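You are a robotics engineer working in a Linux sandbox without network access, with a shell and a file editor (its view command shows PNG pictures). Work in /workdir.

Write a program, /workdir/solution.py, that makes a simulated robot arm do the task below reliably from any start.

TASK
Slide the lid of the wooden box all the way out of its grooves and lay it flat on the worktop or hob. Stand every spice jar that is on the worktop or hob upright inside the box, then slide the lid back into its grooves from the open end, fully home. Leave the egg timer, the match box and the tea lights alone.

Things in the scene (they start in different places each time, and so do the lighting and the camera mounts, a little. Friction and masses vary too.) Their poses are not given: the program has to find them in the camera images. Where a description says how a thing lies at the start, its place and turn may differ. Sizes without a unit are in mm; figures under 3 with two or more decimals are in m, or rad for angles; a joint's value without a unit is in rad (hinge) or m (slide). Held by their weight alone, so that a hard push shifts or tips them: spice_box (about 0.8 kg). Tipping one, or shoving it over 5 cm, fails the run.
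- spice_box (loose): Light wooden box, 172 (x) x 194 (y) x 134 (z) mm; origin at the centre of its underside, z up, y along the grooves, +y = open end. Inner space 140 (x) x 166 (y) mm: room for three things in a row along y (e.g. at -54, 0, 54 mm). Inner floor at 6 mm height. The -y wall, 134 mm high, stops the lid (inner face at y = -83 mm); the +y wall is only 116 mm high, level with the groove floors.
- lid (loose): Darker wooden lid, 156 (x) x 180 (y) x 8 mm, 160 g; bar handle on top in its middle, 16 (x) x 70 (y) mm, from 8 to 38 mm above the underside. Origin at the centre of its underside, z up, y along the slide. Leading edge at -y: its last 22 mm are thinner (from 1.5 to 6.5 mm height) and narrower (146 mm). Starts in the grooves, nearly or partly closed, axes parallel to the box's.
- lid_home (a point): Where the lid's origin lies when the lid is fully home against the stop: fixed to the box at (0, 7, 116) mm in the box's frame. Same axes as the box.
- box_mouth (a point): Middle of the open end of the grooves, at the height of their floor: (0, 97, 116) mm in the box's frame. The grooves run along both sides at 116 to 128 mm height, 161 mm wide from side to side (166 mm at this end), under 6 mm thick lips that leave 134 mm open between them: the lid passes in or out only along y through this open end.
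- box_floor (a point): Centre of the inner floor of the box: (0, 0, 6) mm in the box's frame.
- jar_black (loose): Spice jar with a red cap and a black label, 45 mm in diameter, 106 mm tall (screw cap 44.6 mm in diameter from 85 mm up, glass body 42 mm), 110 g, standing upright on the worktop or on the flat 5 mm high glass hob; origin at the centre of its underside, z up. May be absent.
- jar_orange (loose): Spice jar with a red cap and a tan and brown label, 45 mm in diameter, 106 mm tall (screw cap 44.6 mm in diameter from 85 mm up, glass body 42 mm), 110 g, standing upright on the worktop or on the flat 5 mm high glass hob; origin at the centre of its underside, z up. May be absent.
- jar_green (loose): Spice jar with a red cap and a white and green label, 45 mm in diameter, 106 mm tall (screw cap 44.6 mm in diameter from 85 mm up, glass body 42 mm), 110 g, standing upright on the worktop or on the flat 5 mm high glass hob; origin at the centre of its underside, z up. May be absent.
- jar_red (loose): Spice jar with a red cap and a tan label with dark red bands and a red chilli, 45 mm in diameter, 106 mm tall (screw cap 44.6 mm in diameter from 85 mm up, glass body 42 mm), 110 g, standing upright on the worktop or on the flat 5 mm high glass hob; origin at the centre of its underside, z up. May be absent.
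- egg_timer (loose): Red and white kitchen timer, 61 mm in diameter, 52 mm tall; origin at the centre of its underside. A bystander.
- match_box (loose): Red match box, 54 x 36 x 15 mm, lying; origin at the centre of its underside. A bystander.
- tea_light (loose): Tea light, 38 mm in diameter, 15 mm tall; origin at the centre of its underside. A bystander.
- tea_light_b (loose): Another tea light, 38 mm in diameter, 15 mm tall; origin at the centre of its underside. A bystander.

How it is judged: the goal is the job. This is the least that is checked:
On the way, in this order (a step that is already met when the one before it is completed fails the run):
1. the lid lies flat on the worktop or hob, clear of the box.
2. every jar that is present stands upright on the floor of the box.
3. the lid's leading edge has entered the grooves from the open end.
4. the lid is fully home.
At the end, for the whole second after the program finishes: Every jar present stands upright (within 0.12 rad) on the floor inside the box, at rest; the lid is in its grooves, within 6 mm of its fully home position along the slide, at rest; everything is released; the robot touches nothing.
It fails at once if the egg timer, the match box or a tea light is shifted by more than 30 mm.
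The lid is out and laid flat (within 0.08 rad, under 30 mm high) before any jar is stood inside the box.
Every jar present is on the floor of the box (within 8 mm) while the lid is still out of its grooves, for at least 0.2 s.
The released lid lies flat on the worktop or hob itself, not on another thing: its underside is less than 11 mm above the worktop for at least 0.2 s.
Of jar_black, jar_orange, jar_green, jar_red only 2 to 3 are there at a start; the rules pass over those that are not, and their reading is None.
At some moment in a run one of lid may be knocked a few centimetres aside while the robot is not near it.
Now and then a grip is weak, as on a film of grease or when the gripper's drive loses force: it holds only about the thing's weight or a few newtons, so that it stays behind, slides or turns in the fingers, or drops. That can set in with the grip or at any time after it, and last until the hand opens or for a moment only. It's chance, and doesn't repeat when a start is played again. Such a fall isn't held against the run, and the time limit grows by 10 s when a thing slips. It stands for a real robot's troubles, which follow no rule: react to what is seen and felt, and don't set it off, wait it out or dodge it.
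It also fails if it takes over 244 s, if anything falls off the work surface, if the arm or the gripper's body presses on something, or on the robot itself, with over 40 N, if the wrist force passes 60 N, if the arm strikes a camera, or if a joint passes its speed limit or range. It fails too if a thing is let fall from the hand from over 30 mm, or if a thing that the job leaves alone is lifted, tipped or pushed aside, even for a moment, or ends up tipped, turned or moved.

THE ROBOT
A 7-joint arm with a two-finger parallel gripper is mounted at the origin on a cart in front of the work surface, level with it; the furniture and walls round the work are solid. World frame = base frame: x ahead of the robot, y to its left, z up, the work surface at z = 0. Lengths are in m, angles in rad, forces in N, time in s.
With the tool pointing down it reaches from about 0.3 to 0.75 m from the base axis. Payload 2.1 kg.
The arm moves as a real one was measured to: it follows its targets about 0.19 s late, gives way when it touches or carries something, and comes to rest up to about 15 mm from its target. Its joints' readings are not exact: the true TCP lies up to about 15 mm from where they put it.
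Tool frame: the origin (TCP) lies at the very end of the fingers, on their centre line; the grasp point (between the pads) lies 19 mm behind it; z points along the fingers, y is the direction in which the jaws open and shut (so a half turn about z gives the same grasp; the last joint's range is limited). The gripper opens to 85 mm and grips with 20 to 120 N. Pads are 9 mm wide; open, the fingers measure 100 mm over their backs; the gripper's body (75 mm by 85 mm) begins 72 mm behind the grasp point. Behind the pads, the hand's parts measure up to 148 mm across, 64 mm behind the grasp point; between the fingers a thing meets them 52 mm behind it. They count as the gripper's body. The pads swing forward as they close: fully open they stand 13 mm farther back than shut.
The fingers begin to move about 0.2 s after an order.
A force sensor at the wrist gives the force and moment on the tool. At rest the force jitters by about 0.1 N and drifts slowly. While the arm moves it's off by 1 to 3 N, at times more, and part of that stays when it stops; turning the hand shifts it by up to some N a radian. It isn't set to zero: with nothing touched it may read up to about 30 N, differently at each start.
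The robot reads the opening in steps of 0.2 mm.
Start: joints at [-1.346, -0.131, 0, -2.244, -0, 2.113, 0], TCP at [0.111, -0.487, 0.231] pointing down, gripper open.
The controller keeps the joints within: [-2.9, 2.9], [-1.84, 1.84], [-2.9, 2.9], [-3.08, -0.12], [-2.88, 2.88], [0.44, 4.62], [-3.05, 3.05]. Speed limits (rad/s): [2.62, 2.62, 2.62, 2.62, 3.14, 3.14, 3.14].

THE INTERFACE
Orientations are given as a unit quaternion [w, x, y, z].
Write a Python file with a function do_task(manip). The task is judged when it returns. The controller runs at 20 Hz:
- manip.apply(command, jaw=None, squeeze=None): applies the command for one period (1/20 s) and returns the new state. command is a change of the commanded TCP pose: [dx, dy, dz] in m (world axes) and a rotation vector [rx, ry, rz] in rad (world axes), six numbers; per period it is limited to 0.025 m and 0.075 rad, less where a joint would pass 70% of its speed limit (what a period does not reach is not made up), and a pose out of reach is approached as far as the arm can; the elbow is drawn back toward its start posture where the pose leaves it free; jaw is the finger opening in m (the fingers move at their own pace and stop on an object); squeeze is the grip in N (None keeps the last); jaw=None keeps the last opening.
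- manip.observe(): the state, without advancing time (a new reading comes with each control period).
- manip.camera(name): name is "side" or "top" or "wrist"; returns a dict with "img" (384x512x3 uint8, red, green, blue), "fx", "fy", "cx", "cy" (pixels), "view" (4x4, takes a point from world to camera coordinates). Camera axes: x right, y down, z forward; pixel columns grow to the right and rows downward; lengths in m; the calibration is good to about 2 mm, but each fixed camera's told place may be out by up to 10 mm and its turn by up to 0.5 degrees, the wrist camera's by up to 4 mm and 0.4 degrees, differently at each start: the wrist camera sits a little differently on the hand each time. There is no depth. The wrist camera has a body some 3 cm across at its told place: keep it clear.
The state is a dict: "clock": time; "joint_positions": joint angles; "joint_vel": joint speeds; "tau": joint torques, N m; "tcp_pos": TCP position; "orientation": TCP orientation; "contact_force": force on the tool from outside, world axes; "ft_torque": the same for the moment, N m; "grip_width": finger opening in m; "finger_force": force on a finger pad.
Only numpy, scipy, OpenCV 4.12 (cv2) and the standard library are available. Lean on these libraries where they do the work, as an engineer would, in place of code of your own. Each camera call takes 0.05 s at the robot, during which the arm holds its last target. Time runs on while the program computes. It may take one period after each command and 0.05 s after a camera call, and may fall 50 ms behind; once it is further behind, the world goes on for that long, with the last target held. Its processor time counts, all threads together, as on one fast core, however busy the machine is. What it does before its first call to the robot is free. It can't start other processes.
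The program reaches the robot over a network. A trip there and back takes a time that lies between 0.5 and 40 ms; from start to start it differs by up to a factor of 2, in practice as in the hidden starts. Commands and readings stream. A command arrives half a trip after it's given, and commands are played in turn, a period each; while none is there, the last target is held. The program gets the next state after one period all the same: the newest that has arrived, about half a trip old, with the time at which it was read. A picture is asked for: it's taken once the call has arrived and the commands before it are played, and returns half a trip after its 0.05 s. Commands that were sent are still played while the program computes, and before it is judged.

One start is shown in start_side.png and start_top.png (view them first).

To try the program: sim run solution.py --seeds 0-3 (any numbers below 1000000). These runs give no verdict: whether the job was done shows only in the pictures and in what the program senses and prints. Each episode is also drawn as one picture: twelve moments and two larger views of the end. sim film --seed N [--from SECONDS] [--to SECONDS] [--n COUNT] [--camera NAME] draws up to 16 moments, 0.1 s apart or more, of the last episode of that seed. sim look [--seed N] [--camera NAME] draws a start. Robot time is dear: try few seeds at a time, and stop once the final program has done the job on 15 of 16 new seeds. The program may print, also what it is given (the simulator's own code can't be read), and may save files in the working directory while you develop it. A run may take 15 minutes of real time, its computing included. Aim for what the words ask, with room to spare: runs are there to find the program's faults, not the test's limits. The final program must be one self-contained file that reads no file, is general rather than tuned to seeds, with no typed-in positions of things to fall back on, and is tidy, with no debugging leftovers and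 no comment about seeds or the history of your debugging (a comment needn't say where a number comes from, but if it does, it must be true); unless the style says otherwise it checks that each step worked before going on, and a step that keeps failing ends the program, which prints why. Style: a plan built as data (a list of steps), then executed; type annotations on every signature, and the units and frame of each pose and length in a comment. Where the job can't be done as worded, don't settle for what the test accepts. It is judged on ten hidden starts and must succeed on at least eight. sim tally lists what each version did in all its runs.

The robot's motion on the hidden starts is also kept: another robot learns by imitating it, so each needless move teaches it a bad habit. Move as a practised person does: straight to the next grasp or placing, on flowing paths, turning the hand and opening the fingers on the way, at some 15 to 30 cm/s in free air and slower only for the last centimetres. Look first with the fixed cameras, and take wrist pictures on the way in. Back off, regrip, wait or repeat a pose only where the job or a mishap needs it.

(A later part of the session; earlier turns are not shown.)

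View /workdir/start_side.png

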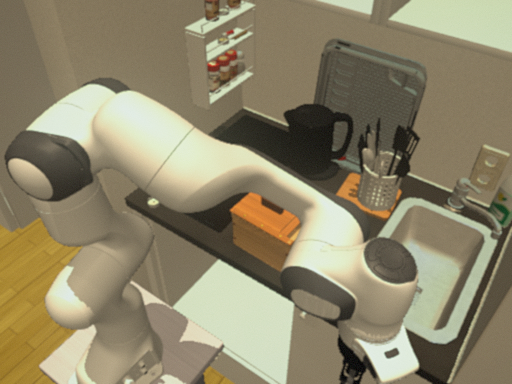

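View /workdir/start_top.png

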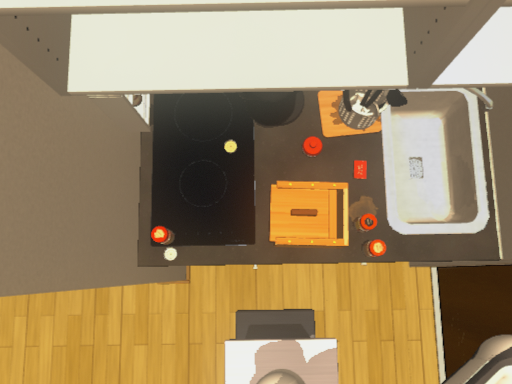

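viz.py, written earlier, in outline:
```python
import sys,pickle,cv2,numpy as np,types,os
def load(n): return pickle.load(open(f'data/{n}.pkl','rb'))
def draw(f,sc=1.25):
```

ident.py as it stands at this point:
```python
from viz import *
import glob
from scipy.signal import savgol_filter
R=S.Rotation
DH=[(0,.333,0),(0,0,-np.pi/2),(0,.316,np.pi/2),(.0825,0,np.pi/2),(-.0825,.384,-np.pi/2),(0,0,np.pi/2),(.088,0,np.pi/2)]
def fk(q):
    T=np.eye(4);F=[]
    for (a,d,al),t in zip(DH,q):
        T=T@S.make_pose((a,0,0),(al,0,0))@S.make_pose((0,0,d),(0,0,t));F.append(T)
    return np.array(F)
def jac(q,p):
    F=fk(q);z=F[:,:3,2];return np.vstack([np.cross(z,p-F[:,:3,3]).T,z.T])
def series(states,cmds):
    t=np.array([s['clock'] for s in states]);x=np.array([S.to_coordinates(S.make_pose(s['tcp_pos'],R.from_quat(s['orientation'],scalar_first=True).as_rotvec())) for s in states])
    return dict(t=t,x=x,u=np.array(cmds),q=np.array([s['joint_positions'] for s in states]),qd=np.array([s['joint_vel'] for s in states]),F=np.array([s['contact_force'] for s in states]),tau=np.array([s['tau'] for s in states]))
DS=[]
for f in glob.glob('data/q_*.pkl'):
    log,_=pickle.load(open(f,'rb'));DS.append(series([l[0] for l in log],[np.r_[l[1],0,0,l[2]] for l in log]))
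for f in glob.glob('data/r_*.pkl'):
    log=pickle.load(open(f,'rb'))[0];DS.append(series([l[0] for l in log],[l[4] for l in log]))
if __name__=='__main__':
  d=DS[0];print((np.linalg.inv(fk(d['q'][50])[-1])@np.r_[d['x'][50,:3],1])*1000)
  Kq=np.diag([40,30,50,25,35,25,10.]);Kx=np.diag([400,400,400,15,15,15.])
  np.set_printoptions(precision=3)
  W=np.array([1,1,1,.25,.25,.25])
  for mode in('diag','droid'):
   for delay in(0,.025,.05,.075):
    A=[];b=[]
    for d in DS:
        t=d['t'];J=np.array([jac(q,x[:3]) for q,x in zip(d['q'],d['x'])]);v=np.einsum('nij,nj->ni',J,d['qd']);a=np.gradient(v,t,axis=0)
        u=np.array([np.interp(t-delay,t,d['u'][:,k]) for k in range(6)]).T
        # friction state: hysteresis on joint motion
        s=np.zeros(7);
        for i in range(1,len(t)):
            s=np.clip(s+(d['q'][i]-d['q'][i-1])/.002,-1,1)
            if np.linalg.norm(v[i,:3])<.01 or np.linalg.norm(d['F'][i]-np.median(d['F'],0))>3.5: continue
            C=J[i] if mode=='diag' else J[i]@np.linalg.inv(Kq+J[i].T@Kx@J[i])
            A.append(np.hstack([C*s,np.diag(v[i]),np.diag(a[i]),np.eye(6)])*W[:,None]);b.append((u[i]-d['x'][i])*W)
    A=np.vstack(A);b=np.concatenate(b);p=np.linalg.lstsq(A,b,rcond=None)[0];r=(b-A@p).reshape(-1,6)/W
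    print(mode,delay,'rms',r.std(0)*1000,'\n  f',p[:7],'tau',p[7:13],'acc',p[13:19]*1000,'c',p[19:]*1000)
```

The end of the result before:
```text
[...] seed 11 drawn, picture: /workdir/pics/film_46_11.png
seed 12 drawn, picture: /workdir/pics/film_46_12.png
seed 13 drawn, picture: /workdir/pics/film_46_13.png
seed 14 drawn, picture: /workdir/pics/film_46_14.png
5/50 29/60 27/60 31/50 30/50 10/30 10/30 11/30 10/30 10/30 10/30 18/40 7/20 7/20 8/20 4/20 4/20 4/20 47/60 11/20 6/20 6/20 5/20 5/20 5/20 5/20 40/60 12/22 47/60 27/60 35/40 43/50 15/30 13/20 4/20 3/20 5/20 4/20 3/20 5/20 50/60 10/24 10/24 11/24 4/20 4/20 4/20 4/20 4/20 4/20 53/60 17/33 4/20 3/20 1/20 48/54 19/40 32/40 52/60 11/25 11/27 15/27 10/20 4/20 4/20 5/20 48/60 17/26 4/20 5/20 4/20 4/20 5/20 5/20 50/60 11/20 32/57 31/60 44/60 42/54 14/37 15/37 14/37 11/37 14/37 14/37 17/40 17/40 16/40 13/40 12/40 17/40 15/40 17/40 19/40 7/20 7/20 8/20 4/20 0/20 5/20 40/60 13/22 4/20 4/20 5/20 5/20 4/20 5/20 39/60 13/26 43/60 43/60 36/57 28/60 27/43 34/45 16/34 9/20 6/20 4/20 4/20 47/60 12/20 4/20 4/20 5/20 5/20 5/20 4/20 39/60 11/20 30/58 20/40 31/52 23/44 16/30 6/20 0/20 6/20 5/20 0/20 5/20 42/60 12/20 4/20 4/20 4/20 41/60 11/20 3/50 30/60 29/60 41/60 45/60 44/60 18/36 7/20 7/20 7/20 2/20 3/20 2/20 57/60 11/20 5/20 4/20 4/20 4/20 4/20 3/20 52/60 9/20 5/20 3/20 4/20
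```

```bash
cd /workdir; cat > pins.py <<'E'
from viz import *
import glob
rows=[];tiles=[]
for n in glob.glob('data/r_*.pkl'):
  try: F=pickle.load(open(n,'rb'))[2]
  except: continue
  for f in F:
    if f[0]!='box' or 'mouth' in f[6]: continue
    v=S.View(f[2],f[3],f[4],f[5]);P=f[7]
    for sx in(-1,1):
      for y in(-.06,0,.06):
        g=np.mgrid[-24:25,-24:25]*.00025
        pts=np.stack([sx*.0765+g[1],y+g[0],g[0]*0+.134],-1);px=v.project(S.transform(P,pts))
        if not v.shows(px.reshape(-1,2)).all(): continue
        im=cv2.remap(f[2],px.astype('f4'),None,cv2.INTER_LINEAR).astype(float)
        h=(im[...,1]+1)/(im[...,0]+1);bg=np.median(h[np.hypot(*g)>.005]);m=h>(bg+h[20:29,20:29].mean())/2
        if h[20:29,20:29].mean()-bg<.1: continue
        m&=np.hypot(*g)<.0055
        d=S.transform(np.linalg.inv(P),v.eye)[2]-.134
        rows.append((sx,y,d,g[1][m].mean()*sx*1000,g[0][m].mean()*1000,np.sqrt(m.sum()/np.pi)*.25))
        if len(rows)%12==0:
            t=cv2.resize(im.astype('u1')[...,::-1],None,fx=2,fy=2);cv2.circle(t,(49,49),24,(0,255,0),1);tiles.append(t)
r=np.array(rows);np.set_printoptions(precision=2)
for sx in(-1,1):
  for y in(-.06,0,.06):
    for lo,hi in((0,.2),(.2,1)):
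      k=(r[:,0]==sx)&(r[:,1]==y)&(r[:,2]>lo)&(r[:,2]<hi)
      if k.any():print(sx,y,lo,k.sum(),np.median(r[k,3:],0),r[k,3:].std(0))
sheet(tiles[:48],12)
E
python3 pins.py; cp pics/v.png pics/pins.png
sed -n '/^seed 11:/,/^seed 12:/p' out.txt | cut -c1-170; sed -n '/^seed 14:/,/reach for the lid$/p' out.txt >/dev/null; sed -n '/^seed 14:/,$p' out.txt | grep -v pins| sed -n 18,75p | cut -c1-150;  sed -n '/^seed 12:/,$p' out.txt | sed -n 10,24p | cut -c1-170
```

View /workdir/pics/pins.png

```text
-1 -0.06 0.2 96 [1.33 0.28 3.03] [0.2  0.62 0.17]
-1 0 0.2 70 [1.14 0.34 3.03] [0.27 0.34 0.09]
-1 0.06 0 61 [ 1.86 -0.03  3.09] [0.09 0.2  0.04]
-1 0.06 0.2 65 [1.28 0.23 3.04] [0.32 0.18 0.09]
1 -0.06 0.2 106 [0.92 0.22 3.03] [0.27 0.69 0.08]
1 0 0.2 97 [0.94 0.61 3.04] [0.22 0.49 0.11]
1 0.06 0 66 [1.29 0.14 3.09] [0.12 0.24 0.05]
1 0.06 0.2 98 [0.94 0.77 3.04] [0.27 0.47 0.16]
seed 11: ran (16.34 s)
  peaks (forces smoothed over 0.04 s; joint_speed as a share of its limit): {'wrist_N': 4.39, 'joint_speed': 0.39}
  printed:
    0.11 == reach for the lid
    2.56    box [ 493.6 -120.9    8.   -32.7    0.6 -157.7] d [ 21.   -6.8   8.  -32.6  -2.5  29.8] 0.79 123
    2.56    pins 43 60
    2.56    lid [ 503.1  -60.4  122.5    0.     0.  -187.7] d [-0.1 -2.7 -0.   0.   0.  -0.1] 0.8 20 [ -0.1  54.8 116.    0.    0.   -0.1]
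    2.92    box [ 491.8 -115.8    3.7    0.7    0.  -193.5] d [-0.8 -1.8 -2.9  0.7  0.1 -5.9] 0.85 105
    2.92    pins 43 60
    2.92    lid [ 503.4  -59.1  119.7    0.     0.  -187.5] d [ 0.4  3.2  0.  -0.  -0.   0.1] 0.87 26 [  0.4  58.  116.   -0.   -0.    0.1]
    3.67 == grip the handle
    4.17 == slide the lid out
    opening the box, slide the lid out: it is not between the fingers
    4.87 == find the lid again
    5.82    lid [ 537.     2.8    8.8    0.2   -0.8 -195.4] d [22.3  5.1  0.1  0.3 -0.7 -8.6] 0.74 60
    5.82    lid [ 546.1   48.7    8.5   -0.1   -1.9 -195.5] d [23.7 -0.  -0.2  0.1 -1.9 -0.4] 0.26 22
    5.82    lid [ 531.     2.1   41.1 -284.5  -15.3 -223.5] d [ 17.9 -48.2  -8.8  18.8 -37.8 -35.7] 0.73 61
    5.82 == reach for the lid
    6.28    lid [ 531.2   -5.4   42.8 -284.2  -28.  -229.3] d [  1.9  -7.4  -0.5   1.6 -11.6  -7.5] 0.77 48
    6.28    lid [ 547.    40.8    9.1   -0.1   -3.3 -191.7] d [30.1 -0.   0.4  0.2 -3.2 -1.5] 0.32 22
    6.28    lid [ 532.3   -4.3   41.  -291.9  -23.5 -225.8] d [ 24.2 -46.7  -8.5  12.1 -44.7 -44.1] 0.68 48
    6.28    lid [ 541.2   40.9   36.7  265.6  -33.8 -147.7] d [ 24.4  -0.6   1.7 -32.6  -2.1  42. ] 0.53 20
    6.28    lid [ 526.4    5.7   71.6 -618.5  -37.8 -266.9] d [  16.5  -38.6  -11.7  -11.2  -66.3 -105.8] 0.77 51
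    opening the box, reach for the lid: the lid is not where it was
    6.28 == find the lid again
    7.22    lid [ 533.9   14.5    8.8    0.4   -2.2 -194.4] d [ 0.2 12.8  0.1  0.6 -2.1 24.1] 0.76 45
    7.22    lid [ 507.9   66.9    8.7    0.     0.  -189.6] d [0. 0. 0. 0. 0. 0.] 0.0 0
    7.22    lid [ 494.3  110.7   33.1 -235.6   33.9 -119.2] d [-21.7  39.2   9.8  62.2   0.9  70.4] 0.22 16
    7.22    lid [ 486.1   68.2   37.2  181.8   -3.3 -254.4] d [ -21.7   -2.1    2.6 -119.     3.9  -66.6] 0.58 19
    7.22    lid [ 481.3   36.    70.2 -644.6   83.2 -161.6] d [-20.4 -35.2 -11.2 -48.9  14.2  26.4] 0.29 26
    8.83    lid [ 526.7  -30.1   50.5 -284.5   10.9  -12.6] d [  3.2 -33.7  -0.1  -0.1  -4.  211.8] 0.43 33
    8.83    lid [530.1 -26.5   9.3  -2.6  -9.5 -82.9] d [  6.2 -41.2   0.6  -1.6  -9.7 113.7] 0.4 33
    8.83    lid [ 526.7   18.6   43.6 -346.5   25.7 -181.7] d [ -5.9  -0.2   8.6 -46.9 -10.2  11.4] 0.17 18
    8.83    lid [ 526.3   14.2   41.7  278.7  -34.2 -214.5] d [ -5.4  -0.    6.7 -19.8  -9.5 -18. ] 0.09 9
    8.83    lid [ 518.8  -11.9   79.4 -636.3   43.2 -160.9] d [ -7.7 -35.2  -0.  -36.8 -26.6  21.6] 0.4 36
    opening the box, find the lid again: no camera shows the lid
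    8.83 == find the lid again
    10.18    lid [ 538.2   14.     8.9   -0.5    2.2 -188.4] d [ 4.4 13.2  0.2 -0.8  2.1 30.1] 0.75 49
    10.18    lid [ 510.3   65.6    8.7    0.     0.  -187.6] d [ 0.  0. -0.  0.  0.  0.] 0.0 0
    10.18    lid [ 477.8   16.6   40.9 -178.3   64.6 -149.1] d [-22.8 -53.4 -10.7 116.5  41.3  44.5] 0.61 39
    10.18    lid [ 487.3   67.7   38.1  177.6   -1.3 -254.3] d [ -23.    -1.3    3.3 -123.4    5.   -68.7] 0.49 19
    10.18    lid [ 529.9   27.4   65.9 -639.2  -12.2 -266.2] d [  26.4  -31.6  -13.9  -34.1  -42.8 -100.8] 0.72 59
    11.78    lid [ 526.6  -30.3   50.5 -284.5   10.7  -14.2] d [  3.2 -33.8  -0.1  -0.1  -4.  210.2] 0.4 31
    11.78    lid [530.2 -26.5   9.3  -2.6  -9.4 -81.2] d [  6.3 -41.2   0.6  -1.6  -9.7 115.3] 0.37 31
    11.78    lid [ 526.1   18.6   43.1 -337.    23.3 -193.7] d [ -6.6  -0.2   8.1 -37.1  -9.8  -0.5] 0.19 20
    11.78    lid [ 525.9   14.4   41.6  277.3  -33.9 -211.5] d [ -6.   -0.    6.6 -21.3  -8.8 -15. ] 0.16 16
    11.78    lid [ 518.8   -5.7   78.3 -646.1   47.3 -188.1] d [ -9.  -29.7   2.5 -46.7 -15.7  -3.3] 0.41 39
    opening the box, find the lid again: no camera shows the lid
    11.78 == find the lid again
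    13.14    lid [ 537.9   14.3    8.9   -0.5    2.2 -187.9] d [ 4.1 13.4  0.2 -0.8  2.1 30.6] 0.76 47
    13.14    lid [ 510.1   65.8    8.7    0.     0.  -186.3] d [ 0.  0. -0.  0.  0. -0.] 0.0 0
    13.14    lid [ 478.9   13.7   42.  -132.9   67.7 -146.2] d [-20.9 -56.4 -10.4 161.4  48.5  47.6] 0.74 45
    13.14    lid [ 487.2   67.8   37.7  181.4   -2.  -251.3] d [ -22.9   -1.4    3.  -119.5    4.9  -66.9] 0.56 19
    13.14    lid [ 529.9   28.    65.4 -640.    -9.8 -263.1] d [ 26.5 -30.9 -14.  -35.2 -40.8 -98.1] 0.72 58
    14.74    lid [ 526.6  -30.2   50.5 -284.5   10.8  -13.5] d [  3.2 -33.8  -0.1  -0.1  -4.  210.8] 0.4 31
    14.74    lid [530.  -26.7   9.3  -2.6  -9.4 -84.2] d [  6.1 -41.4   0.6  -1.7  -9.7 112.3] 0.41 34
    14.74    lid [ 521.6  -20.9   50.9 -338.2   22.7 -144. ] d [ -3.2 -40.3   3.8 -38.6 -17.9  48.3] 0.31 27
    14.74    lid [ 527.1   14.1   41.6  277.8  -33.9 -211.2] d [ -4.6  -0.    6.6 -20.7  -8.7 -14.7] 0.05 5
    14.74    lid [ 518.8   -9.3   78.4 -639.3   46.  -172.9] d [ -8.2 -32.6   0.6 -40.  -20.9  10.9] 0.41 38
    opening the box, find the lid again: no camera shows the lid
    Gave up: opening the box failed 5 times.
    WEAK 4.37 4.82 9 [10, 3, 3]
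    END 15.0417 r_6949682
seed 12: ran (61.88 s)
    9.67    jar [457.  328.8  10.5  -0.   -0.   -0. ] d [-1.1  0.5 -0.1 -0.  -0.  -0. ] 0.9 36
    10.62 == stand it in the box
    12.68    jar [553.9 -33.  157.7   1.5 -18.4 569.2] d [-0.8  0.5 -4.9 -0.  -0.  -0. ] 0.45 18
    12.68    box [567.3 -86.2   6.1  -1.3  -0.3  90.8] d [ 0.4 -0.2  1.1 -1.4 -0.3  0.2] 0.83 143
    13.62    touch 24.2
    stowing jar 1, stand it in the box: the jar met something above the box's floor
    13.62 == stand it in the box
    14.43    jar [567.9 -44.2 142.2  14.1 -26.7 616.8] d [-1.   1.7 -7.4  0.  -0.  -0. ] 0.38 15
    14.43    box [566.7 -86.5   6.2  -0.5  -0.6  91.6] d [-0.6 -0.5  0.1 -0.5 -0.6  0.8] 0.86 163
    15.38    touch 24.1
    stowing jar 1, stand it in the box: the jar met something above the box's floor
    15.38 == stand it in the box
    16.18    jar [566.8 -48.  143.7   4.9 -22.9 607.4] d [-0.8  0.9 -6.  -0.  -0.  -0. ] 0.53 21
    16.18    box [566.7 -86.5   6.4  -0.4  -0.5  91.2] d [ 0.1 -0.   0.1 -0.4 -0.5 -0.3] 0.86 163
    17.12    touch 17.1
    17.43 == check that it stands
    17.93    jar [560.1 -51.5  12.2   0.   -0.   91.2] d [-3.2 -0.6 -0.2  0.  -0.  -0. ] 0.82 33
    17.93 == grasp it
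    18.98    jar [ 514.1 -262.2    4.2   -0.     0.     0. ] d [-5.6  0.1 -0.9 -0.   0.   0. ] 0.97 39
    19.53    jar [ 513.9 -261.     3.7   -0.    -0.     0. ] d [-0.2  1.2 -0.5 -0.  -0.   0. ] 1.0 40
    20.48 == stand it in the box
    stowing jar 2, stand it in the box: it is not between the fingers
    20.98 == find it again
    21.68    jar [ 516.7 -262.9    5.1    0.     0.    -0. ] d [-4.4 -2.7 -5.3  0.   0.  -0. ] 0.97 39
    21.68 == grasp it
    21.99    jar [ 516.5 -262.3    3.6    0.     0.     0. ] d [-0.2  0.6 -1.5  0.   0.   0. ] 0.97 39
    22.54    jar [ 517.4 -260.6    3.4   -0.    -0.     0. ] d [ 0.9  1.7 -0.3 -0.  -0.   0. ] 1.0 40
    23.49 == stand it in the box
    24.89    jar [ 563.3 -129.1  165.6   10.8  -24.7   -2.6] d [-1.9  2.1  1.6  0.   0.  -0. ] 0.97 39
    24.89    box [564.9 -89.    5.9  -0.9  -0.2  87.5] d [-1.9 -2.4 -0.4 -0.9 -0.2 -3.7] 0.81 127
    26.34    touch -1.9
    26.59 == check that it stands
    27.25    jar [ 569.  -123.9   10.     0.    -0.    87.5] d [ 1.   0.8 -1.9  0.  -0.   0. ] 1.0 40
    27.25 == glance at it
    27.3    lid [549.5 125.5  10.2  -0.2  -0.8  90.1] d [ 3.4 -8.3  0.2 -0.3 -0.8 -3.7] 0.47 76
    27.3    lid [551.7 101.1  10.9  -0.3   0.9  90.3] d [ 0.  -2.8 -0.  -0.3  0.9  0.1] 1.0 125
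    27.3 == reach for the lid
    28.25    box [569.2 -85.1   5.1  -0.2  -0.3  89.7] d [ 4.6  3.4 -0.8 -0.2 -0.3  2.2] 0.64 63
    28.25    box [569.2 -85.2   5.1  -0.1  -0.3  89.5] d [ 4.6  3.3 -0.8 -0.1 -0.3  2. ] 0.65 64
    28.25    box [569.2 -85.1   5.1  -0.2  -0.3  89.9] d [ 4.6  3.4 -0.9 -0.2 -0.3  2.4] 0.64 63
    28.41    lid [555.3 103.1   9.6   0.9  -4.9  93.7] d [ 3.8  1.7 -0.5  0.7 -5.   3.4] 1.0 96
    29.06    lid [555.  105.    9.5   3.5  -1.8  96.1] d [-0.1  1.9 -0.2  3.4 -1.9  2.4] 1.0 123
    29.86 == grip the handle
    30.36 == bring the lid to the mouth
    31.46    lid_in_hand [549.2 116.3 122.3   9.8 -10.2  89.5] d [ 0.4  1.3 -1.7 12.7 -0.2  6.4] 0.99 91 [  2.3 205.7 116.3   9.3 -10.7   2. ]
    32.26 == enter the grooves
    33.47    box [569.  -85.3   4.7   0.2  -0.3  95.4] d [ 4.4  3.2 -1.2  0.2 -0.3  7.9] 0.61 28
    33.47    box [569.1 -85.5   4.7  -0.   -0.4  96.1] d [ 4.5  3.  -1.3 -0.  -0.4  8.6] 0.62 28
    33.47    box [569.  -84.9   4.6   0.1  -0.2  95.6] d [ 4.5  3.6 -1.3  0.1 -0.2  8.1] 0.61 28
    closing the box, enter the grooves: the lid caught at the mouth
    34.27 == bring the lid to the mouth
    34.62    lid_in_hand [545.2 114.9 126.3   2.4  -3.4  90.8] d [ 0.   0.  -0.   0.8 -0.   0.1] 1.0 92 [ -1.8 204.7 120.3   2.2  -3.5   3.3]
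    34.87 == enter the grooves
    35.57    park [ 16.  543.6 127.6  76.7]
    36.97    touch -1.4
    38.77    box [567.6 -93.    6.9   0.7   0.1 135.8] d [ 2.3 -4.3  0.9  0.7  0.  48.3] 0.93 207
    closing the box, enter the grooves: the lid caught at the mouth
    38.77 == reach for the lid
    3.06    lid [ 553.7  -59.3  121.6   -0.    -0.  -146.6] d [ 0.3  1.   0.  -0.  -0.   0.4] 0.86 19 [  0.3  22.7 116.   -0.   -0.    0.4]
    3.81 == grip the handle
    4.31 == slide the lid out
    6.06    lid_in_hand [ 579.9  120.4  123.6   -1.2   -1.8 -140.8] d [ 0.4  2.3  0.7 -4.9 -0.   3.4] 1.0 91 [ -0.1 204.3 118.   -1.1  -1.9   6.3]
    6.06 == lay the lid down
    6.06    park [  14.7  582.1  134.9 -140.8]
    7.26    touch 6.6
    opening the box, lay the lid down: the lid did not touch down where it should
    7.66 == find the lid again
    8.82    lid [ 590.5  130.4   10.7    0.5   -9.8 -152. ] d [  5.1  -3.8   0.1   1.2  -9.8 -11.1] 1.0 148
    8.82 == grasp it
    9.72    jar [498.6 290.8  11.3  -0.   -0.    0. ] d [ 1.   3.6  0.7 -0.  -0.   0. ] 1.0 40
    10.27    jar [497.3 292.   11.5  -0.   -0.   -0. ] d [-1.3  1.2  0.2 -0.  -0.  -0. ] 0.95 38
    11.27 == stand it in the box
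    13.07    jar [560.9 -14.3 162.5  -3.6 -15.9  -7.4] d [-1.5 -0.3 -0.5  0.   0.   0. ] 0.88 35
```

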